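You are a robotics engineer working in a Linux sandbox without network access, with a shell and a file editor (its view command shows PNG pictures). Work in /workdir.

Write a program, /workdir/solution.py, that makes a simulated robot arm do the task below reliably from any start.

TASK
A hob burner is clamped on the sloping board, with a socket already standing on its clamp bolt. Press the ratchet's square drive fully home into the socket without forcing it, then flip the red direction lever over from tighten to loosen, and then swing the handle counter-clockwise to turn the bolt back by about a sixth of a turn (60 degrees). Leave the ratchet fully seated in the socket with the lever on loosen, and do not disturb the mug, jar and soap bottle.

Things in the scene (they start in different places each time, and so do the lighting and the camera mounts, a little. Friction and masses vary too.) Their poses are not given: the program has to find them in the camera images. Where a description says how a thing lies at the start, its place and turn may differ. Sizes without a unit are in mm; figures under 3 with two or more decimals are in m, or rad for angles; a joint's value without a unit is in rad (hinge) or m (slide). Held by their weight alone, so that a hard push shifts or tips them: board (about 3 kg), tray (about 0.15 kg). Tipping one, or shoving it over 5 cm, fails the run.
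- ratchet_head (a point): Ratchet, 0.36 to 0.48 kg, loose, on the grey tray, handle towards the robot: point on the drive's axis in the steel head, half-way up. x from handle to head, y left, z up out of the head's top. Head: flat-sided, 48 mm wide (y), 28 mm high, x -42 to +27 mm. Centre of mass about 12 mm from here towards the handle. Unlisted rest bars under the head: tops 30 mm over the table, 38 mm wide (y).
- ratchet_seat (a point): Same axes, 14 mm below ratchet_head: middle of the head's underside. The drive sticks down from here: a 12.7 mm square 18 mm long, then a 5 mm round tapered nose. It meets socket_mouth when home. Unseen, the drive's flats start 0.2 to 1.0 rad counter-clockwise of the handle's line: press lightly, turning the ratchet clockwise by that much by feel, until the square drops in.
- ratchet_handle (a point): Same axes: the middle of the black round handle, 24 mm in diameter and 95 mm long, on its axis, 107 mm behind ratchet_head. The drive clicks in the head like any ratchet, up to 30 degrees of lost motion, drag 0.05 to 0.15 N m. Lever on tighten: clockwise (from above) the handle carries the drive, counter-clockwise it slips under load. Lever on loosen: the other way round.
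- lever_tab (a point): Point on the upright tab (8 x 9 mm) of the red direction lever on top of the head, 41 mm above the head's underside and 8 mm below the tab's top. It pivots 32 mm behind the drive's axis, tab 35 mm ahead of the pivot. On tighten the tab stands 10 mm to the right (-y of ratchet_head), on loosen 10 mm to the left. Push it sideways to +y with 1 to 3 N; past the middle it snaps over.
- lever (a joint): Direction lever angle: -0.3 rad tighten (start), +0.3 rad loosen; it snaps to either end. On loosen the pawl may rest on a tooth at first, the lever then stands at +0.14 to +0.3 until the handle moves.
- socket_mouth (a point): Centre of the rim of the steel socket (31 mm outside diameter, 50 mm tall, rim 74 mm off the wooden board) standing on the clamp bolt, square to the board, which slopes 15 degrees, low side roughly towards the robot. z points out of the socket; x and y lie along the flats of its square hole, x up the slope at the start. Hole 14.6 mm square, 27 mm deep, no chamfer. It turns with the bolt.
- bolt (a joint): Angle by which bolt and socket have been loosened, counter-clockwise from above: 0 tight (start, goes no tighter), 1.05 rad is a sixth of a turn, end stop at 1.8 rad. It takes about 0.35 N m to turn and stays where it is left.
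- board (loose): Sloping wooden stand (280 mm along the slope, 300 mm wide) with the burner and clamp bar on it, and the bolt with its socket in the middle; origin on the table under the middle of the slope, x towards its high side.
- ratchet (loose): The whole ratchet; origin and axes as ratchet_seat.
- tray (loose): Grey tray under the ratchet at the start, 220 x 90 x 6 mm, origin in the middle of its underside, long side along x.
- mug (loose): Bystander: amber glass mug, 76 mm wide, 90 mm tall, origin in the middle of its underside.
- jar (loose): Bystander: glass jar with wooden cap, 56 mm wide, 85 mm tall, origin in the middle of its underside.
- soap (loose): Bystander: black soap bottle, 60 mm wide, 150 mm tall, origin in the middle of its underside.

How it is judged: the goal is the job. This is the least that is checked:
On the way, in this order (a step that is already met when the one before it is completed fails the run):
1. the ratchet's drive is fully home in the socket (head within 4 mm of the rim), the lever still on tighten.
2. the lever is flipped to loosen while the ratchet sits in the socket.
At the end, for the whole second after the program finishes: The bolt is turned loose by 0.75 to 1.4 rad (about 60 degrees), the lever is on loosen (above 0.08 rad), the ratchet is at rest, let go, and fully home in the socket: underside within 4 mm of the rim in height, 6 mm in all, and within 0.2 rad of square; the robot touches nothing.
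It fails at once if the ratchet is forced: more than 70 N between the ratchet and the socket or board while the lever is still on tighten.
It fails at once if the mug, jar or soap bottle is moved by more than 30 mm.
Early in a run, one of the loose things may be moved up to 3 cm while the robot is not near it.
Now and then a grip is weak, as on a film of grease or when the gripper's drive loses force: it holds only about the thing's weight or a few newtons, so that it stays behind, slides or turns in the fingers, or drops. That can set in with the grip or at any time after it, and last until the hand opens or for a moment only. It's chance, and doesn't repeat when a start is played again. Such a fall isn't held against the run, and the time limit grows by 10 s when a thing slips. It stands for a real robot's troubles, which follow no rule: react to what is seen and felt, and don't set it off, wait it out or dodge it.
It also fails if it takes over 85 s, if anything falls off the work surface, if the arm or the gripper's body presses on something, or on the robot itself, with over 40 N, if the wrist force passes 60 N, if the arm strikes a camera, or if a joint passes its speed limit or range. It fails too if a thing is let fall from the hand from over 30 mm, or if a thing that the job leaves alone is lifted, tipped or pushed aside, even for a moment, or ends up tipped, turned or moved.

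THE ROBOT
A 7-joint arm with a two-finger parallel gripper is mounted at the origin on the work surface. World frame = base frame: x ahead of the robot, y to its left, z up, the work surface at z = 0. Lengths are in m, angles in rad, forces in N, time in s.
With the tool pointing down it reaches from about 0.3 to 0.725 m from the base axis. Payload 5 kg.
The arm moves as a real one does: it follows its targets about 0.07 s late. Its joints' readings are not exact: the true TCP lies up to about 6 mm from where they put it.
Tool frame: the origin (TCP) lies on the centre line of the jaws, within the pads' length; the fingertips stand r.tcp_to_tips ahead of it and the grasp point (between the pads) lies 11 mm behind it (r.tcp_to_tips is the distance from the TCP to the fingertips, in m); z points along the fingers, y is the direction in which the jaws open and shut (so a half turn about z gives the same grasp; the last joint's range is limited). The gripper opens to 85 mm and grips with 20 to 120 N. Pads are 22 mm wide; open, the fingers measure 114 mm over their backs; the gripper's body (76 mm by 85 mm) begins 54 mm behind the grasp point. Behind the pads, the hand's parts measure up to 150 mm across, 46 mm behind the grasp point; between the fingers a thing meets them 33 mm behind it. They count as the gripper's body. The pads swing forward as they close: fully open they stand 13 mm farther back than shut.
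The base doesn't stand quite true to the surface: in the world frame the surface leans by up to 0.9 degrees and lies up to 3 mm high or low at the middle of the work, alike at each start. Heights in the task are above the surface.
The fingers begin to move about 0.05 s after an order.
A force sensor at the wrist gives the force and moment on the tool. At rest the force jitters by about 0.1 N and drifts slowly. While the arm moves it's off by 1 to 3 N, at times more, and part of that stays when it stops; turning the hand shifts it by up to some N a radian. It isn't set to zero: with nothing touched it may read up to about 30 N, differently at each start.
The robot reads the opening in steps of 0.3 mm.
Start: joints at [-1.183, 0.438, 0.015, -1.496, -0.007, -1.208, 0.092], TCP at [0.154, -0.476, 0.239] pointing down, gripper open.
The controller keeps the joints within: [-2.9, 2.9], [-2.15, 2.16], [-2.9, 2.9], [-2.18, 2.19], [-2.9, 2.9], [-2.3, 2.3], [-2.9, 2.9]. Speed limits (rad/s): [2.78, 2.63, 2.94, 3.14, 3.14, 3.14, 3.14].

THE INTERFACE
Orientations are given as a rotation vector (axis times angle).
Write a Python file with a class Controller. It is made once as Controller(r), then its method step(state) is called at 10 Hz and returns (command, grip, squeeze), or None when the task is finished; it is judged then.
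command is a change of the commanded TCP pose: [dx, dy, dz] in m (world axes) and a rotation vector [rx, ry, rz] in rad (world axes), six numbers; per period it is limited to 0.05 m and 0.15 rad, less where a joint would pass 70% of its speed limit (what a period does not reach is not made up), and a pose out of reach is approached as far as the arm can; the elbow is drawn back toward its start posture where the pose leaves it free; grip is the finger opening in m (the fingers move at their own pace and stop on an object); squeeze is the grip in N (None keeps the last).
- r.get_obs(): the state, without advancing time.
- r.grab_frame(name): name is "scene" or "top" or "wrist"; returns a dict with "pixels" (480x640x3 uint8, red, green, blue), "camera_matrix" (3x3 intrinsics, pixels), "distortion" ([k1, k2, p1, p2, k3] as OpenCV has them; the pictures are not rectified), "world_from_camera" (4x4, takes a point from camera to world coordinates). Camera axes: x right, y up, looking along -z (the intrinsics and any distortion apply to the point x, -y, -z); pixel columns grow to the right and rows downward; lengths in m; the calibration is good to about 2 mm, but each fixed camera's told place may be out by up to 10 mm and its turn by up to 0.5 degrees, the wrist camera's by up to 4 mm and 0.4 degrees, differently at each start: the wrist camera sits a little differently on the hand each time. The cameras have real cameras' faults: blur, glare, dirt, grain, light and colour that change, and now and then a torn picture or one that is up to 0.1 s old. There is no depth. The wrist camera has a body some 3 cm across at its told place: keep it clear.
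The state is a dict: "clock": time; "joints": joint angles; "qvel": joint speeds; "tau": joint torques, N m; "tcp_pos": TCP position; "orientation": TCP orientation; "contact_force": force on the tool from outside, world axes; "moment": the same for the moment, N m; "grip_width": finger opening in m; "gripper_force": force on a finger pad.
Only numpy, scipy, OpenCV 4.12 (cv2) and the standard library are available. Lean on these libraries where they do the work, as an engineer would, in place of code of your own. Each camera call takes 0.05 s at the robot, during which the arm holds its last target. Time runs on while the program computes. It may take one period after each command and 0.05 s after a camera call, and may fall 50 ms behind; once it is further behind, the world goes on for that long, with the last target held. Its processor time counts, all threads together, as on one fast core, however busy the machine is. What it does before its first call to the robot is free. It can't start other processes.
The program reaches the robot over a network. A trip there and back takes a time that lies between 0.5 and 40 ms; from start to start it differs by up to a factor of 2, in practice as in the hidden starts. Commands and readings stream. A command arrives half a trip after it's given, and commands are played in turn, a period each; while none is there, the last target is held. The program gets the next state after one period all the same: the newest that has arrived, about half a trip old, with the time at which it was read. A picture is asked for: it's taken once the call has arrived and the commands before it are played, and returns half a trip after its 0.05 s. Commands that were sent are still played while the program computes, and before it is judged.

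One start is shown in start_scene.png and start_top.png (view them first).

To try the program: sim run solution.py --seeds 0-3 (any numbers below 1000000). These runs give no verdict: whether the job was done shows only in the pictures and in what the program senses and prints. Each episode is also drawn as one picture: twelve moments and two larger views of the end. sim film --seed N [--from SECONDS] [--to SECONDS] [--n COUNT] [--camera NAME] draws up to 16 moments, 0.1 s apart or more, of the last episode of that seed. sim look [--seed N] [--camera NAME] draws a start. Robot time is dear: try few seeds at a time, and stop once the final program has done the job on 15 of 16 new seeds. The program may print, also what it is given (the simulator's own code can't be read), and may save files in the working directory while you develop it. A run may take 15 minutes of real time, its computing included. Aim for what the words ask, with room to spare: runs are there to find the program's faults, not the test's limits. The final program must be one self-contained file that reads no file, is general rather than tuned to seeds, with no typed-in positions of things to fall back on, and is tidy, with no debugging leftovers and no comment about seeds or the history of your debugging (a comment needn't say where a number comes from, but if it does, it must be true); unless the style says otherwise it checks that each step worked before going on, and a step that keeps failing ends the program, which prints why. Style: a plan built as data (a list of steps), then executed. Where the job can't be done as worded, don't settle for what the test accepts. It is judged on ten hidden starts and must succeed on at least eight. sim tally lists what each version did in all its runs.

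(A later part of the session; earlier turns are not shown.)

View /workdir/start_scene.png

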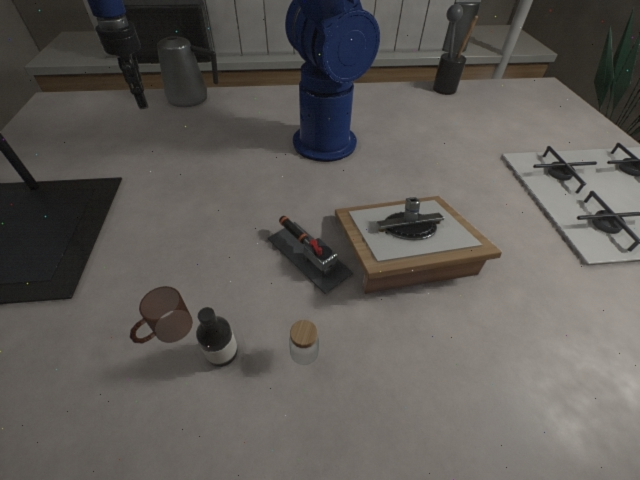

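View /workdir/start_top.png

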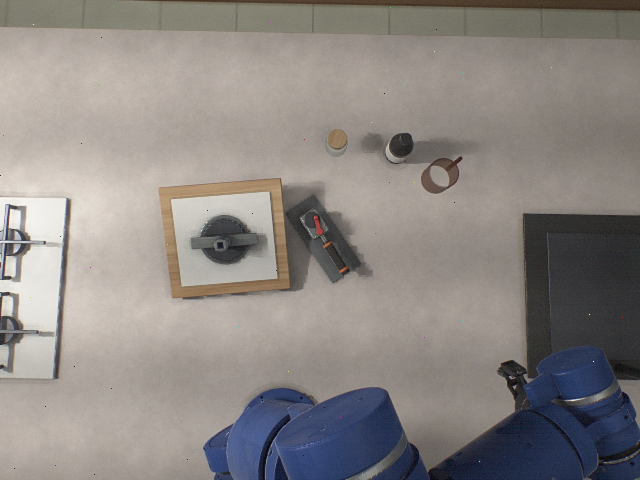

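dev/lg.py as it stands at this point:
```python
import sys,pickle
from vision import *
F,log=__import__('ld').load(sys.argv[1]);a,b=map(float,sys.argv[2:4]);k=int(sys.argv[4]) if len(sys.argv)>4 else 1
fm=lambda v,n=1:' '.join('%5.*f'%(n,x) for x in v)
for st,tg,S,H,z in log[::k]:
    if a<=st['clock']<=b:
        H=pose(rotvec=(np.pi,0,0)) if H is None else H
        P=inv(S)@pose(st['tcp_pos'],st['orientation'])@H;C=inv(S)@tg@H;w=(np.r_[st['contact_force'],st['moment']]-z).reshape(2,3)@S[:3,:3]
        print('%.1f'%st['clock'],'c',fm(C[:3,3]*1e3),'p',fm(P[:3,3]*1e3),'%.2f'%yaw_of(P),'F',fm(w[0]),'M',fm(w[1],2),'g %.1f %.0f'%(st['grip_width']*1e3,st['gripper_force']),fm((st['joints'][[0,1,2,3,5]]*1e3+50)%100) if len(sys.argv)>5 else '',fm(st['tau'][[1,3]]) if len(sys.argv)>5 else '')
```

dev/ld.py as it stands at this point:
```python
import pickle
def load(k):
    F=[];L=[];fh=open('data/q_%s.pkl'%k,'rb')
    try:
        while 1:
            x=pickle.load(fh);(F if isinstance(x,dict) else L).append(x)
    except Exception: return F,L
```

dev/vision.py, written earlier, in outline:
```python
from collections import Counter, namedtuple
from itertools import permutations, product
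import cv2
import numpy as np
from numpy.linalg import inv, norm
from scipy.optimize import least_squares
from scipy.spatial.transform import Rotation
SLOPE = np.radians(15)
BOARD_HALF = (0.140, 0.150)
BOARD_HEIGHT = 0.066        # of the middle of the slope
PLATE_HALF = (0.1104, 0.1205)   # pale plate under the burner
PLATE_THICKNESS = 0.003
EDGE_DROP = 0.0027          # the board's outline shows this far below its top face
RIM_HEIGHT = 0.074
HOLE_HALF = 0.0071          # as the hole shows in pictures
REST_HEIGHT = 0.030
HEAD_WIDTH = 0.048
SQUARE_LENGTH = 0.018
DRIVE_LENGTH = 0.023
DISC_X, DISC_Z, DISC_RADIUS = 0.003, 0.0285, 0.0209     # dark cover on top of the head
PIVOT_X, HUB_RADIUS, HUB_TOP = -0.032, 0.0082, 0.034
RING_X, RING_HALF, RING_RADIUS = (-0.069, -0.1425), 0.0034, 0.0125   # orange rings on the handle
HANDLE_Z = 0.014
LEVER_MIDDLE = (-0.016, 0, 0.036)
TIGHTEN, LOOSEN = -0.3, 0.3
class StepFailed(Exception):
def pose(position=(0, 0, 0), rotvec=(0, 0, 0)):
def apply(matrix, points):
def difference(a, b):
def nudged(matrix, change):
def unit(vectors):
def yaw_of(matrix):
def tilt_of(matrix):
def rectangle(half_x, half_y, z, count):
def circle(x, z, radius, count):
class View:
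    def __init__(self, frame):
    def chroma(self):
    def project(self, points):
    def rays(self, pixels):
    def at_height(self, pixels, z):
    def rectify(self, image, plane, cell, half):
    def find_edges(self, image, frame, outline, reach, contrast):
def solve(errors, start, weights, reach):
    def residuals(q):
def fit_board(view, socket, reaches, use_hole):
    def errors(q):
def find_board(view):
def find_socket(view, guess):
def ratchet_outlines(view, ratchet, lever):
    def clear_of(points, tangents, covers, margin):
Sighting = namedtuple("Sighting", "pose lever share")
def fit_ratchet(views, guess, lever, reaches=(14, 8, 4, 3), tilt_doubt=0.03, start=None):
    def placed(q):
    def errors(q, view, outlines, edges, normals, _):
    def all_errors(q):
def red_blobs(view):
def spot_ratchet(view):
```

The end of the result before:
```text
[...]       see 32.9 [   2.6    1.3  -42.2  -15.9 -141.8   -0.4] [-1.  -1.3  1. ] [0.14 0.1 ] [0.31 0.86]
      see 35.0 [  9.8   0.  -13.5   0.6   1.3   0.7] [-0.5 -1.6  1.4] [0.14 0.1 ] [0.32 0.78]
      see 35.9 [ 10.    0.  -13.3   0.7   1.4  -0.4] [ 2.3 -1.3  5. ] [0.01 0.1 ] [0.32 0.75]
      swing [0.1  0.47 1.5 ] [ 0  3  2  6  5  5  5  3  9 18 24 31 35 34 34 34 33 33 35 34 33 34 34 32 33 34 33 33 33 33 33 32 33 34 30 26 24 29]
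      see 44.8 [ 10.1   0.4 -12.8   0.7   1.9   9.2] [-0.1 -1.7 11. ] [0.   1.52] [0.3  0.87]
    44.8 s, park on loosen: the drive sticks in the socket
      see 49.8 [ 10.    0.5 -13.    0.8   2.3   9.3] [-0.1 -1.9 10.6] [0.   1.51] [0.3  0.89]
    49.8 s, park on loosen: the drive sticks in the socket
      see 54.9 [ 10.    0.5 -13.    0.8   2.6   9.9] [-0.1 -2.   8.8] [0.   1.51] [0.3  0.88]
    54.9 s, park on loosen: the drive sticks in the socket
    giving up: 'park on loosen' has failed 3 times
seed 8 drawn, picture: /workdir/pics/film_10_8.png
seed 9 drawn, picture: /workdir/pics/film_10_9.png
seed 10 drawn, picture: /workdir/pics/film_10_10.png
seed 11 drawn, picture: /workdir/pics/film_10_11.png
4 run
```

```bash
cd /workdir; python3 dev/lg.py 37259 34.2 42 2;echo;  python3 dev/lg.py 38067 39.3 45.2 2;echo;  python3 dev/lg.py 40491 42.4 51 2; cat > dev/pk.py <<'E'
import sys,ld,numpy as np
for k in sys.argv[1:]:
    F,L=ld.load(k);f=np.array([np.linalg.norm(l[0]['contact_force']-L[0][0]['contact_force']) for l in L])
    print(k,[(round(L[i][0]['clock'],1),round(f[i])) for i in range(5,len(f)-5) if f[i]>22 and f[i]==f[i-5:i+5].max()])
E
python3 dev/pk.py 39957 38067 40491 37259
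```

```text
34.3 c -11.7  -2.1  12.6 p -11.8  -3.1  13.9 0.10 F  -0.0   0.2   0.3 M -0.01  0.08  0.01 g 64.0 0  
34.5 c -11.7  -2.1  12.6 p -12.0  -3.2  13.4 0.10 F  -0.0   0.1  -0.0 M  0.01 -0.00  0.00 g 64.0 0  
34.7 c -11.7  -2.1  12.6 p -12.0  -2.6  13.0 0.10 F  -2.1   5.5   8.2 M  0.74  0.30  0.14 g 47.7 23  
34.9 c -11.7  -2.1  12.6 p -12.1  -2.6  13.3 0.10 F  -1.2   2.7  -1.3 M  0.53  0.37  0.10 g 47.7 22  
35.2 c  -0.1  -1.0   1.2 p  -0.2  -1.3   1.3 0.10 F  -7.7  -3.0   8.8 M -0.65  1.33 -0.09 g 47.4 39  
35.4 c  -0.1  -0.6   2.3 p   0.5  -2.3   2.5 0.11 F  -4.4   3.5  -2.0 M  0.79  0.83  0.14 g 47.4 38  
35.6 c  -0.0  -0.2   3.5 p   1.1  -1.7   3.5 0.10 F  -3.2   0.5  -1.5 M -0.01  0.61  0.00 g 47.4 38  
35.8 c   0.0  -0.0   4.0 p   2.0  -1.4   5.0 0.10 F  -5.6  -1.2   1.0 M -0.22  1.12  0.00 g 47.4 38  
36.1 c  -0.2  -0.0   3.4 p   2.0  -0.9   4.7 0.11 F   0.1  -0.1  -0.4 M -0.02 -0.17 -0.01 g 47.4 38  
36.3 c  -0.2  -0.4   3.0 p   1.4   0.0   2.3 0.19 F   1.7  -4.3   0.2 M -0.94 -0.31 -0.07 g 47.4 38  
36.5 c   0.5  -0.4   3.0 p   0.6  -0.6  -0.0 0.27 F   7.9   0.9   0.2 M  0.12 -1.74 -0.07 g 47.4 39  
36.7 c   0.8  -0.5   3.0 p   1.1  -0.6   0.3 0.35 F   3.6  -3.5  -2.7 M -0.52 -0.93 -0.10 g 47.4 38  
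36.9 c   0.8  -0.6   3.0 p   1.2  -0.5   0.6 0.43 F   2.9  -3.3  -3.6 M -0.65 -0.72 -0.14 g 47.4 38  
37.1 c   0.9  -0.6   3.0 p   1.2  -0.5   1.0 0.51 F   2.9  -2.9  -7.3 M -0.66 -0.77 -0.28 g 47.4 38  
37.3 c   0.9  -0.7   3.0 p   1.2  -0.5   1.2 0.59 F   1.8  -2.3  -9.7 M -0.71 -0.60 -0.38 g 47.4 38  
37.5 c   0.9  -0.7   3.0 p   1.0  -0.2   1.3 0.67 F   0.7  -2.3 -10.3 M -0.78 -0.28 -0.36 g 47.4 38  
37.7 c   0.9  -0.7   3.0 p   0.5   0.0   1.5 0.75 F   0.3  -0.7 -14.1 M -0.41 -0.17 -0.34 g 47.4 38  
37.9 c   0.9  -0.7   3.0 p   0.1   0.1   1.7 0.83 F  -0.6   0.4 -15.1 M -0.28 -0.01 -0.34 g 47.4 39  
38.1 c   0.9  -0.7   3.0 p  -0.2   0.2   1.9 0.91 F  -1.5   0.2 -14.9 M -0.23  0.12 -0.32 g 47.1 39  
38.3 c   0.9  -0.7   3.0 p  -0.3   0.2   2.1 0.99 F  -2.1   0.4 -16.6 M -0.24  0.13 -0.32 g 47.1 39  
38.5 c   0.9  -0.7   3.0 p  -0.3   0.3   2.3 1.07 F  -1.6  -0.8 -16.2 M -0.25  0.14 -0.32 g 47.1 39  
38.7 c   0.9  -0.7   3.0 p  -0.5   0.3   2.4 1.15 F  -1.7   0.1 -17.2 M -0.17  0.24 -0.32 g 47.1 39  
38.9 c   0.9  -0.7   3.0 p  -0.7   0.3   2.4 1.23 F  -2.5   0.4 -17.2 M -0.14  0.34 -0.31 g 47.1 39  
39.1 c   0.9  -0.7   3.0 p  -0.9   0.3   2.5 1.31 F  -2.7  -0.3 -17.1 M -0.15  0.44 -0.31 g 47.1 39  
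39.3 c   0.9  -0.7   3.0 p  -1.1   0.3   2.5 1.39 F  -2.9   0.4 -17.8 M -0.13  0.48 -0.30 g 47.1 39  
39.5 c   0.7  -0.7   3.0 p  -1.4  -0.1   3.5 1.44 F  -4.3   2.5 -19.3 M -0.07  0.81 -0.26 g 47.1 40  
39.7 c   0.3  -0.7   3.0 p  -0.3  -0.0   7.3 1.48 F  -6.7  -0.5 -15.7 M -0.37  1.14 -0.17 g 47.1 40  
39.9 c  -0.2  -0.7   1.8 p  -0.2  -0.2   7.8 1.51 F  -6.7   3.2 -11.9 M  0.34  1.24 -0.19 g 47.1 41  
40.1 c  -0.2  -0.6   2.4 p  -0.3  -4.0   8.4 1.51 F  -2.4   2.5 -14.6 M  0.30  0.31 -0.16 g 47.1 40  
40.3 c  -0.4  -0.6   4.2 p  -0.1  -3.1  10.2 1.51 F  -4.9  -2.3 -13.4 M -0.90  0.92 -0.12 g 47.1 40  
40.5 c  -0.6  -0.8   4.9 p   0.4  -1.5  10.9 1.51 F  -3.1  -4.4  -9.0 M -1.20  0.48 -0.12 g 47.1 41  
40.7 c  -0.6  -1.0   4.9 p   0.3  -1.6  10.9 1.51 F  -0.7  -4.0  -6.1 M -1.08 -0.07 -0.16 g 47.1 41  
40.9 c  -0.6  -1.2   4.8 p   0.3  -1.6  10.8 1.51 F   1.2  -3.9  -0.9 M -0.98 -0.48 -0.18 g 47.1 42  
41.1 c  -0.6  -1.4   4.6 p   0.3  -1.7  10.6 1.51 F   0.9  -4.5   4.7 M -1.03 -0.35 -0.17 g 47.1 42  
41.3 c  -0.6  -1.7   4.6 p   0.3  -1.7  10.6 1.51 F   0.6  -4.6   7.1 M -0.98 -0.32 -0.17 g 47.1 43  
41.5 c  -0.6  -1.9   4.5 p   0.2  -1.8  10.5 1.51 F   0.8  -4.2  10.8 M -0.88 -0.40 -0.18 g 47.1 43  
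41.7 c  -0.6  -2.1   4.4 p   0.3  -1.8  10.4 1.51 F   0.4  -4.0  11.8 M -0.79 -0.31 -0.17 g 47.1 43  
41.9 c  -0.6  -2.2   4.4 p   0.3  -1.8  10.4 1.51 F   0.3  -3.6  12.1 M -0.72 -0.29 -0.18 g 47.1 43  

39.5 c  -0.2  -0.3   3.1 p   1.9  -1.1   6.2 0.06 F  -6.4  -4.3   0.8 M -1.17  0.96 -0.09 g 47.1 38  
39.8 c  -0.2  -0.6   3.0 p   1.0  -1.0   3.7 0.14 F   0.8  -2.9  -0.1 M -0.85 -0.50 -0.08 g 47.1 38  
40.0 c   0.4  -0.6   3.0 p   0.6  -1.2   1.8 0.22 F   8.6  -2.5   2.0 M -0.63 -2.13 -0.12 g 47.1 38  
40.1 c   0.8  -0.6   3.0 p   1.0  -1.0   1.2 0.30 F   4.2  -2.9   0.1 M -0.74 -1.13 -0.12 g 47.1 38  
40.4 c   0.9  -0.8   3.0 p   1.5  -1.2   1.4 0.38 F   3.2  -4.5  -1.1 M -0.93 -0.98 -0.13 g 47.1 38  
40.5 c   0.9  -0.9   3.0 p   1.8  -1.3   1.6 0.46 F   2.1  -2.9  -3.5 M -0.82 -0.64 -0.23 g 47.1 37  
40.8 c   0.9  -1.0   3.0 p   1.9  -1.2   1.7 0.53 F   0.7  -3.5  -4.0 M -0.77 -0.42 -0.36 g 47.1 37  
41.0 c   0.9  -1.1   3.0 p   1.9  -1.2   1.8 0.61 F   2.6  -2.7  -7.9 M -0.67 -0.79 -0.44 g 47.1 38  
41.1 c   0.9  -1.1   3.0 p   1.8  -0.9   1.9 0.69 F   1.4  -2.3  -7.9 M -0.57 -0.63 -0.44 g 47.1 38  
41.4 c   0.9  -1.1   3.0 p   1.5  -0.7   2.0 0.77 F   1.1  -1.3 -10.2 M -0.45 -0.57 -0.45 g 47.1 38  
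41.5 c   0.9  -1.1   3.0 p   1.4  -0.6   2.1 0.85 F   1.3  -0.8 -10.2 M -0.36 -0.47 -0.45 g 47.1 38  
41.8 c   0.9  -1.1   3.0 p   1.2  -0.4   2.2 0.93 F  -0.1  -1.3 -11.5 M -0.28 -0.40 -0.45 g 47.1 38  
42.0 c   0.9  -1.1   3.0 p   1.0  -0.3   2.3 1.01 F  -0.2  -0.3 -12.3 M -0.21 -0.32 -0.44 g 47.1 38  
42.1 c   0.9  -1.1   3.0 p   0.8  -0.2   2.3 1.09 F  -1.0   0.3 -12.4 M -0.14 -0.24 -0.44 g 47.1 39  
42.4 c   0.9  -1.1   3.0 p   0.6  -0.1   2.4 1.17 F  -0.5  -0.3 -13.6 M -0.09 -0.28 -0.45 g 47.1 38  
42.5 c   0.9  -1.1   3.0 p   0.3  -0.0   2.4 1.25 F   0.2   0.5 -12.1 M -0.04 -0.40 -0.46 g 47.1 39  
42.8 c   0.9  -1.1   3.0 p   0.0   0.1   2.4 1.34 F   0.8  -0.1 -10.3 M  0.01 -0.63 -0.49 g 47.1 39  
43.0 c   1.0  -1.1   3.0 p  -0.3   0.1   2.4 1.42 F   2.8   0.7  -6.8 M  0.06 -0.93 -0.52 g 47.1 39  
43.1 c   1.2  -1.1   3.0 p  -0.7   0.2   2.5 1.47 F   4.9  -1.0  -3.6 M -0.09 -1.45 -0.54 g 47.1 39  
43.4 c   1.2  -1.1   3.0 p  -1.6  -0.0   2.9 1.51 F  -1.1   1.7 -12.0 M  0.25 -0.19 -0.48 g 47.1 39  
43.5 c   0.8  -1.1   3.0 p  -1.7  -0.3   4.0 1.54 F  -7.1   0.9 -16.3 M  0.21  0.93 -0.36 g 47.1 40  
43.8 c   0.4  -1.1   3.0 p  -0.8  -2.0   6.6 1.49 F  -4.8   2.5  -9.1 M  0.60  0.81 -0.24 g 47.1 40  
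44.0 c  -0.1  -1.1   3.5 p  -0.6  -2.1   9.5 1.38 F  -7.8   1.1  -3.1 M  0.41  1.32 -0.10 g 47.1 41  
44.1 c  -0.4  -1.1   6.6 p  -0.2  -2.2  12.6 1.26 F  -4.6   0.9  -1.4 M  0.36  0.54 -0.08 g 47.1 41  
44.4 c  -0.6  -1.1   9.6 p   0.6  -2.1  15.6 1.14 F  -5.1   1.1  -2.2 M  0.29  0.85 -0.04 g 47.1 41  
44.5 c  -0.9  -1.1  12.8 p   1.7  -2.3  18.8 1.02 F  -0.4  -0.4   1.2 M  0.10 -0.13 -0.08 g 47.1 42  
44.8 c  -0.9  -1.1  16.0 p   3.0  -2.3  22.0 0.91 F  -0.6  -0.1  -1.5 M  0.06 -0.16 -0.07 g 47.1 41  
45.0 c  -0.9  -1.1  17.0 p   2.5  -1.5  23.0 0.86 F  -0.1  -0.9  -0.2 M  0.06 -0.15 -0.06 g 47.1 41  

42.5 c -12.3  -1.5  11.9 p -12.8  -2.1  13.1 0.01 F   0.1  -0.3   0.4 M  0.02  0.10 -0.02 g 64.0 0  
42.7 c -12.3  -1.5  11.9 p -13.3  -2.4  12.1 0.01 F   0.2  -0.2  -0.1 M  0.03  0.10 -0.03 g 64.0 0  
42.9 c -12.3  -1.5  11.9 p -14.0  -3.6  11.6 0.01 F   0.3   0.1  -0.2 M  0.00 -0.00  0.00 g 60.3 0  
43.1 c -12.3  -1.5  11.9 p -13.0  -1.7  12.0 0.01 F  -1.4   0.7   2.9 M  0.09  0.17  0.02 g 47.7 23  
43.3 c   1.1  -2.5   1.0 p   0.7  -2.9   0.9 0.01 F  -4.3   0.1   8.7 M  0.02  0.68  0.01 g 47.7 24  
43.5 c   0.8  -1.8   1.8 p   0.7  -3.6   1.4 0.02 F  -2.0   0.5  -0.1 M  0.11  0.40  0.03 g 47.4 37  
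43.7 c   0.4  -0.8   3.0 p   0.5  -4.0  -0.0 0.02 F  -2.1  -4.4  31.8 M -0.84 -0.15 -0.07 g 47.4 41  
43.9 c   0.0  -0.1   3.9 p   0.4  -2.8   0.1 0.01 F   2.7   0.3  -0.4 M -0.09 -0.66  0.01 g 47.4 37  
44.1 c   0.1  -0.1   3.7 p   0.1  -2.4   1.1 0.01 F   3.5  -4.1  -1.5 M -0.96 -0.85 -0.05 g 47.4 37  
44.4 c   0.1  -0.7   3.1 p   0.6  -1.0   2.3 0.05 F  -2.1  -8.4  -0.9 M -1.52  0.05 -0.06 g 47.4 37  
44.6 c   0.1  -1.0   3.0 p   0.9  -0.2   2.8 0.14 F   1.3  -2.0  -0.0 M -0.61 -0.29  0.02 g 47.4 37  
44.8 c   0.4  -1.0   3.0 p   0.9  -0.5   2.9 0.22 F   5.5  -0.9  -0.8 M -0.36 -1.10  0.01 g 47.4 37  
45.0 c   0.7  -1.0   3.0 p   1.0  -0.5   2.9 0.30 F   4.3  -0.7  -2.2 M -0.27 -1.11  0.04 g 47.4 37  
45.2 c   0.8  -1.0   3.0 p   1.1  -0.4   2.9 0.38 F   3.5  -0.4  -1.0 M -0.13 -1.02  0.08 g 47.4 37  
45.4 c   1.0  -1.0   3.0 p   1.3  -0.4   2.9 0.45 F   4.3  -0.2  -1.5 M -0.02 -1.10  0.01 g 47.4 37  
45.6 c   1.2  -1.0   3.0 p   1.4  -0.3   2.9 0.53 F   3.3   1.0  -0.2 M  0.02 -0.87 -0.09 g 47.4 37  
45.8 c   1.2  -1.0   3.0 p   1.5  -0.2   2.9 0.61 F   1.6   1.9   0.5 M  0.08 -0.73 -0.13 g 47.4 37  
46.0 c   1.2  -1.0   3.0 p   1.5  -0.1   2.9 0.69 F   2.4   1.2   0.4 M  0.13 -0.78 -0.10 g 47.4 37  
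46.2 c   1.2  -1.0   3.0 p   1.6   0.1   2.9 0.77 F   1.6   1.1  -0.4 M  0.13 -0.66 -0.07 g 47.4 37  
46.4 c   1.2  -1.0   3.0 p   1.7   0.2   2.8 0.85 F   1.2   1.2   0.9 M  0.07 -0.44 -0.04 g 47.4 37  
46.6 c   1.2  -1.0   3.0 p   1.8   0.4   2.8 0.93 F  -0.8   0.1   1.2 M -0.01 -0.10  0.01 g 47.4 37  
46.8 c   1.2  -1.0   3.0 p   1.9   0.5   2.8 1.01 F  -2.1  -0.5   2.6 M -0.15  0.30  0.06 g 47.4 37  
47.0 c   0.9  -1.0   3.0 p   2.0   0.7   2.7 1.09 F  -4.8  -0.8   5.0 M -0.31  0.80  0.11 g 47.4 38  
47.2 c   0.8  -1.0   3.0 p   1.9   0.8   2.8 1.17 F  -2.8   0.6   0.6 M -0.16  0.28  0.11 g 47.4 37  
47.4 c   0.8  -1.0   3.0 p   1.8   0.9   2.8 1.25 F  -2.3   1.0  -0.9 M -0.07  0.08  0.11 g 47.4 37  
47.6 c   0.8  -1.0   3.0 p   1.8   1.0   2.8 1.33 F  -0.3   1.4  -1.3 M  0.06 -0.10  0.13 g 47.4 37  
47.8 c   0.8  -1.0   3.0 p   1.7   1.1   2.8 1.41 F   0.1   1.9  -0.1 M  0.25 -0.45  0.12 g 47.4 37  
48.0 c   0.8  -1.0   3.0 p   1.6   1.2   2.7 1.49 F   2.3   1.8   1.2 M  0.47 -0.90  0.10 g 47.4 37  
48.2 c   1.0  -0.9   3.0 p   1.4   1.2   2.7 1.57 F   5.8   3.9   2.3 M  0.76 -1.53  0.08 g 47.4 37  
48.4 c   1.8  -0.5   3.0 p   1.2   1.2   2.6 1.65 F   9.6   6.4   8.0 M  1.17 -2.40  0.04 g 47.4 38  
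48.6 c   2.2  -0.3   3.0 p   0.9   1.1   2.8 1.73 F   5.5   4.2  -0.8 M  0.78 -1.46  0.11 g 47.4 37  
48.8 c   2.4  -0.1   3.0 p   0.6   1.0   3.0 1.81 F   3.3   3.4  -6.1 M  0.61 -1.00  0.15 g 47.4 37  
49.0 c   2.4  -0.1   3.0 p   0.2   0.8   3.1 1.89 F   1.8   3.2  -8.5 M  0.48 -0.72  0.18 g 47.4 38  
49.2 c   2.4  -0.0   3.0 p  -0.1   0.7   3.3 1.97 F   0.5   2.8 -10.3 M  0.36 -0.49  0.20 g 47.4 38  
49.4 c   2.4  -0.0   3.0 p  -0.4   0.5   3.4 2.05 F  -1.0   1.5 -13.8 M  0.21 -0.17  0.23 g 47.4 39  
49.6 c   2.3  -0.0   3.0 p  -0.6   0.4   3.7 2.13 F  -2.8   2.1 -13.6 M  0.23  0.12  0.24 g 47.4 39  
49.8 c   2.2  -0.0   3.0 p  -0.7   0.3   3.9 2.21 F  -3.8   0.5 -16.1 M  0.08  0.31  0.26 g 47.4 39  
50.0 c   2.0  -0.0   3.0 p  -0.8   0.1   4.2 2.29 F  -5.1   0.5 -17.6 M -0.04  0.41  0.26 g 47.1 39  
50.2 c   1.7  -0.0   3.0 p  -0.8   0.1   4.4 2.37 F  -4.6   0.5 -17.8 M -0.05  0.39  0.24 g 47.1 40  
50.4 c   1.5  -0.0   3.0 p  -0.7   0.2   4.7 2.45 F  -5.0   0.2 -18.5 M -0.07  0.37  0.24 g 47.1 40  
50.6 c   1.1  -0.0   3.0 p  -0.7   0.2   4.4 2.53 F  -6.0  -0.3  -3.7 M -0.03  0.74  0.24 g 47.1 41  
50.8 c   0.8  -0.0   3.0 p  -0.7   0.2   4.3 2.61 F  -5.0  -0.2  -0.5 M -0.03  0.81  0.11 g 47.4 42  
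51.0 c   0.4  -0.0   3.0 p  -0.7   0.3   4.2 2.69 F  -6.3  -1.6   4.1 M -0.11  0.92  0.25 g 47.4 42  
39957 [(12.1, 36), (23.8, 53), (52.1, 28)]
38067 []
40491 [(43.7, 28), (50.4, 23), (55.6, 39)]
37259 [(12.4, 29), (24.2, 30), (39.5, 23)]
```

```bash
cd /workdir; cat > dev/t11.py <<'E'
import ld
from vision import *
np.set_printoptions(precision=2,suppress=True,linewidth=200)
for k in '40491 37259 38067 39957'.split():
    F,L=ld.load(k);print(k)
    for i,(st,tg,S,H,z) in enumerate(L):
        t=st['clock']
        if H is None and L[i-8][3] is None and ((3.2<t<6.4 and i%(3 if k=='40491' else 8)==0) or (t>25 and i%25==0)):
            T=pose(st['tcp_pos'],st['orientation']);print(' %.1f %.2f j7 %.2f'%(t,yaw_of(inv(S)@T),st['joints'][6]),st['contact_force']@S[:3,:3],st['moment']@S[:3,:3],'tool',st['contact_force']@T[:3,:3],st['moment']@T[:3,:3])
E
python3 dev/t11.py; python3 dev/lg.py 39957 22.6 25.2 1;python3 dev/lg.py 39957 11.3 12.6 1
```

```text
40491
 3.5 -0.90 j7 1.71 [1.97 9.92 5.47] [-0.19  0.39 -0.35] tool [-6.53 -7.69 -5.52] [-0.43 -0.09  0.35]
 3.8 -0.91 j7 1.70 [1.73 9.65 5.7 ] [-0.19  0.4  -0.36] tool [-6.46 -7.31 -5.78] [-0.43 -0.1   0.35]
 4.1 -0.87 j7 1.67 [ 1.19 10.61  4.43] [-0.2   0.43 -0.36] tool [-7.26 -7.82 -4.44] [-0.47 -0.12  0.36]
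 4.4 -0.69 j7 1.48 [1.21 8.47 4.62] [-0.22  0.39 -0.34] tool [-4.42 -7.27 -4.7 ] [-0.42 -0.17  0.34]
 4.7 -0.41 j7 1.19 [ 2.33 10.13  4.9 ] [-0.28  0.37 -0.29] tool [ -1.88 -10.19  -4.98] [-0.4  -0.23  0.29]
 5.0 -0.08 j7 0.84 [1.32 7.63 5.1 ] [-0.33  0.34 -0.2 ] tool [ 0.72 -7.68 -5.14] [-0.35 -0.31  0.2 ]
 5.3 0.24 j7 0.50 [2.56 9.07 4.76] [-0.37  0.29 -0.11] tool [ 4.6  -8.21 -4.79] [-0.29 -0.37  0.11]
 5.6 0.48 j7 0.24 [ 1.89 10.62  5.43] [-0.39  0.24 -0.02] tool [ 6.52 -8.56 -5.47] [-0.23 -0.4   0.02]
 5.9 0.60 j7 0.11 [ 2.05 10.3   5.56] [-0.36  0.23  0.04] tool [ 7.48 -7.37 -5.57] [-0.16 -0.39 -0.04]
 6.2 0.60 j7 0.09 [1.75 9.34 5.16] [-0.39  0.22  0.02] tool [ 6.69 -6.72 -5.19] [-0.2  -0.4  -0.02]
 36.7 0.21 j7 0.37 [1.63 9.07 5.18] [-0.36  0.3  -0.11] tool [ 3.52 -8.52 -5.18] [-0.29 -0.36  0.11]
 39.3 0.01 j7 0.59 [1.16 9.12 5.35] [-0.34  0.33 -0.17] tool [ 1.24 -9.12 -5.33] [-0.34 -0.33  0.17]
 42.1 0.00 j7 0.63 [2.2  9.91 5.97] [-0.3   0.41 -0.19] tool [ 2.89 -9.9  -5.68] [-0.32 -0.41  0.16]
37259
 3.3 -0.90 j7 1.74 [-5.22  1.61 -2.43] [ 0.01  0.16 -0.01] tool [-4.49  3.07  2.47] [-0.12 -0.11  0.01]
 4.2 -0.90 j7 1.75 [-8.26  0.42 -3.  ] [-0.08  0.25 -0.03] tool [-5.51  6.24  2.86] [-0.25 -0.09  0.02]
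 5.0 -0.40 j7 1.29 [-4.97  0.13 -2.02] [-0.    0.17  0.02] tool [-4.63  1.81  2.01] [-0.07 -0.15 -0.02]
 5.8 0.41 j7 0.51 [-6.02  0.7  -2.41] [-0.03  0.16  0.06] tool [-5.22 -3.05  2.44] [ 0.04 -0.16 -0.06]
 28.3 0.22 j7 0.58 [-5.68  2.01 -1.92] [-0.02  0.16  0.05] tool [-5.11 -3.2   1.89] [ 0.02 -0.16 -0.05]
 30.9 0.10 j7 0.71 [-4.41  1.18 -2.01] [-0.09  0.07  0.05] tool [-4.28 -1.61  2.01] [-0.08 -0.08 -0.05]
 33.6 0.09 j7 0.72 [-5.69  1.61 -1.74] [-0.02  0.2   0.04] tool [-5.62 -2.14  1.37] [ 0.   -0.2  -0.04]
38067
 3.4 -0.90 j7 1.13 [-3.93 -1.39 -3.21] [-0.03  0.14  0.09] tool [-1.35  3.94  3.21] [-0.13 -0.06 -0.09]
 4.3 -0.86 j7 1.07 [-4.07 -0.97 -3.24] [-0.03  0.15  0.09] tool [-1.96  3.74  3.2 ] [-0.13 -0.08 -0.09]
 5.1 -0.19 j7 0.40 [-3.81 -0.84 -3.51] [-0.05  0.1   0.08] tool [-3.6   1.56  3.49] [-0.07 -0.09 -0.08]
 5.9 0.53 j7 -0.33 [-4.26 -0.95 -3.94] [-0.03  0.08  0.04] tool [-4.19 -1.31  3.92] [ 0.02 -0.08 -0.04]
 33.5 0.01 j7 0.10 [-5.29 -1.75 -3.25] [-0.05  0.1   0.08] tool [-5.3   1.7   3.26] [-0.05 -0.1  -0.08]
 36.0 0.01 j7 0.08 [-4.92 -0.64 -2.7 ] [-0.06  0.09  0.07] tool [-4.93  0.58  2.69] [-0.06 -0.09 -0.07]
 54.1 0.84 j7 -0.82 [-4.68 -1.14 -3.04] [0.   0.08 0.01] tool [-3.99 -2.71  3.02] [ 0.06 -0.05 -0.01]
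39957
 3.3 -0.90 j7 1.45 [1.89 0.14 4.62] [ 0.08  0.18 -0.02] tool [ 1.07 -1.59 -4.62] [-0.09 -0.17  0.03]
 4.2 -0.86 j7 1.44 [ 1.12 -0.75  3.57] [ 0.04  0.17 -0.03] tool [ 1.34 -0.4  -3.55] [-0.1  -0.14  0.03]
 5.0 -0.19 j7 0.73 [ 1.34 -0.26  4.22] [ 0.05  0.22 -0.03] tool [ 1.38 -0.   -4.22] [ 0.   -0.23  0.03]
 5.8 0.53 j7 -0.03 [3.58 1.53 4.39] [-0.02  0.24 -0.02] tool [ 3.86  0.49 -4.39] [ 0.11 -0.21  0.02]
 28.5 0.01 j7 0.37 [2.18 0.12 4.11] [ 0.04  0.24 -0.02] tool [ 2.2  -0.11 -4.11] [ 0.04 -0.24  0.02]
 31.0 0.01 j7 0.44 [2.31 0.24 4.29] [ 0.04  0.22 -0.02] tool [ 2.32 -0.22 -4.29] [ 0.04 -0.22  0.02]
 33.8 0.01 j7 0.44 [ 1.11  3.11 11.41] [0.51 0.39 0.06] tool [  2.73  -2.98 -11.17] [ 0.52 -0.39  0.01]
 54.2 0.84 j7 -0.55 [2.52 0.55 4.3 ] [-0.03  0.24 -0.  ] tool [ 2.11  1.51 -4.3 ] [ 0.16 -0.18  0.  ]
22.6 c   1.0   0.0  10.5 p  -1.1  -0.6  11.4 -0.36 F   5.2   0.0   1.2 M  0.02 -1.24 -0.01 g 46.0 110  
22.8 c   1.1   0.0   9.5 p  -1.1  -0.5  10.4 -0.37 F   4.6  -0.9   0.9 M  0.01 -1.15 -0.01 g 46.0 110  
22.9 c   1.1   0.0   8.5 p  -0.9  -0.4   9.7 -0.38 F   0.4  -0.4  -0.0 M  0.03 -0.28 -0.01 g 46.0 110  
23.0 c   1.1   0.0   7.5 p  -0.3  -0.1   8.8 -0.38 F  -0.7  -0.1  -0.4 M  0.04 -0.03 -0.01 g 46.0 110  
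23.1 c   1.1   0.0   6.5 p   0.6   0.2   8.1 -0.38 F  -1.0  -0.3   0.2 M  0.04 -0.02 -0.01 g 46.0 110  
23.2 c   1.0   0.0   5.5 p   1.1  -0.4   7.5 -0.38 F  -4.4  -0.2   0.9 M  0.07  0.72 -0.02 g 46.0 110  
23.3 c   0.7   0.0   4.5 p   1.3  -0.3   6.5 -0.38 F  -6.8  -0.5   1.1 M -0.06  1.21 -0.04 g 46.0 110  
23.4 c   0.5   0.0   4.2 p   1.4   0.2   5.2 -0.38 F  -5.3  -0.5   1.0 M  0.01  0.94 -0.04 g 46.0 110  
23.5 c   0.4   0.0   3.9 p   1.3  -0.1   4.2 -0.38 F  -4.8  -0.1   0.6 M  0.11  0.86 -0.02 g 46.0 110  
23.6 c   0.4   0.0   3.6 p   1.1  -0.4   2.9 -0.36 F  -1.6  -0.2   1.4 M  0.03  0.11 -0.01 g 46.0 110  
23.7 c   0.4   0.0   3.3 p  -0.0  -0.3   0.9 -0.32 F  -0.5   0.2   0.5 M  0.04 -0.04 -0.00 g 46.0 110  
23.8 c   0.3   0.0   5.3 p   0.7  -0.3   0.3 -0.28 F  -4.9   2.5  57.1 M  0.94  0.84 -0.13 g 46.0 117  
23.9 c   0.3   0.0   6.7 p   0.7  -0.2   0.4 -0.22 F  -1.4   1.0  31.9 M  0.82 -0.13 -0.10 g 46.0 114  
24.0 c   0.4   0.0   6.4 p  -0.1   0.1   1.1 -0.16 F   5.6  -0.6  -1.3 M  0.11 -1.39 -0.04 g 46.0 110  
24.1 c   0.5   0.0   6.1 p  -0.2   0.0   2.1 -0.10 F   2.9  -0.1  -1.3 M  0.14 -0.80 -0.05 g 46.0 110  
24.2 c   0.6   0.0   5.8 p  -0.2  -0.0   2.3 -0.04 F   4.0   1.8  -0.5 M  0.48 -1.06 -0.06 g 46.0 110  
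24.3 c   0.6   0.0   5.7 p  -0.2   0.0   2.1 0.02 F   3.2   0.8   5.4 M  0.29 -0.71 -0.13 g 46.0 110  
24.4 c   0.6   0.0   5.5 p  -0.2  -0.0   1.9 0.08 F   2.4   1.9   4.6 M  0.39 -0.82 -0.07 g 46.0 110  
24.5 c   0.7   0.0   5.3 p  -0.3   0.0   1.8 0.14 F   4.4   0.1   2.9 M  0.03 -0.98 -0.08 g 46.0 110  
24.6 c   0.8   0.0   5.0 p  -0.3  -0.0   1.9 0.17 F   4.7   1.4  -2.6 M  0.30 -1.07 -0.07 g 46.0 110  
24.7 c   0.9   0.0   4.6 p  -0.2  -0.2   2.3 0.17 F   3.0   1.8  -2.4 M  0.45 -0.69 -0.05 g 46.0 110  
24.9 c   0.9   0.0   4.2 p  -0.0  -0.2   3.3 0.19 F   0.4   1.8  -1.4 M  0.46 -0.13 -0.04 g 46.0 110  
25.0 c   0.9   0.0   3.8 p   0.1  -0.2   3.8 0.20 F  -1.3   1.2  -1.8 M  0.24  0.31 -0.04 g 46.0 110  
25.1 c   0.9   0.0   3.4 p   0.1  -0.2   3.8 0.20 F  -1.2   0.8  -1.8 M  0.16  0.30 -0.04 g 46.0 110  
25.2 c   0.9   0.0   3.0 p   0.0  -0.1   3.8 0.20 F  -0.8  -1.5  -2.1 M -0.33  0.14 -0.06 g 46.0 110  
11.4 c -198.6 -504.0 -47.4 p -200.7 -505.5 -48.9 -0.73 F   0.7  -0.5  -0.4 M -0.00  0.03 -0.01 g 64.0 0  
11.5 c -198.6 -504.0 -47.4 p -200.2 -505.1 -49.2 -0.73 F   1.1  -0.3  -0.3 M -0.01  0.04 -0.01 g 64.0 0  
11.6 c -198.6 -504.0 -47.4 p -200.0 -504.5 -49.6 -0.73 F   0.7  -0.1  -0.2 M -0.01  0.04 -0.00 g 60.3 0  
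11.7 c -198.6 -504.0 -47.4 p -199.9 -504.1 -49.8 -0.73 F   0.8   0.8  11.6 M  0.19  0.62 -0.06 g 47.7 22  
11.8 c -198.6 -504.0 -47.4 p -199.8 -504.1 -49.9 -0.72 F   1.4   2.3  20.6 M  0.50  0.88 -0.17 g 47.7 23  
11.9 c -198.6 -504.0 -47.4 p -199.6 -504.2 -49.9 -0.72 F   1.0   1.2  23.3 M  0.32  1.08 -0.11 g 47.7 24  
12.0 c -194.5 -509.7 -58.4 p -195.5 -509.8 -61.8 -0.73 F   4.2  -1.2  33.4 M -0.11  0.94 -0.08 g 47.7 25  
12.1 c -194.1 -509.7 -56.7 p -195.5 -509.8 -61.8 -0.73 F   3.1   0.7  36.2 M  0.25  1.28 -0.21 g 47.7 25  
12.2 c -193.6 -509.7 -55.0 p -195.2 -509.5 -61.7 -0.73 F   0.9  -2.8   6.6 M -0.37  0.21  0.10 g 47.7 22  
12.3 c -193.4 -509.7 -54.3 p -194.4 -508.4 -61.7 -0.73 F  -0.2   0.0  -4.0 M  0.01  0.04 -0.01 g 47.7 21  
12.4 c -193.1 -509.7 -53.0 p -193.0 -509.1 -60.0 -0.73 F   0.3  -0.4  -4.1 M  0.00  0.02 -0.01 g 47.7 21  
12.5 c -192.3 -509.7 -50.0 p -193.4 -510.2 -57.1 -0.73 F   0.4  -0.1  -4.3 M -0.00  0.06 -0.01 g 46.0 109  
12.6 c -191.5 -509.7 -46.9 p -193.9 -510.7 -54.5 -0.73 F  -0.1  -0.5  -4.4 M -0.03  0.03 -0.00 g 46.0 109
```

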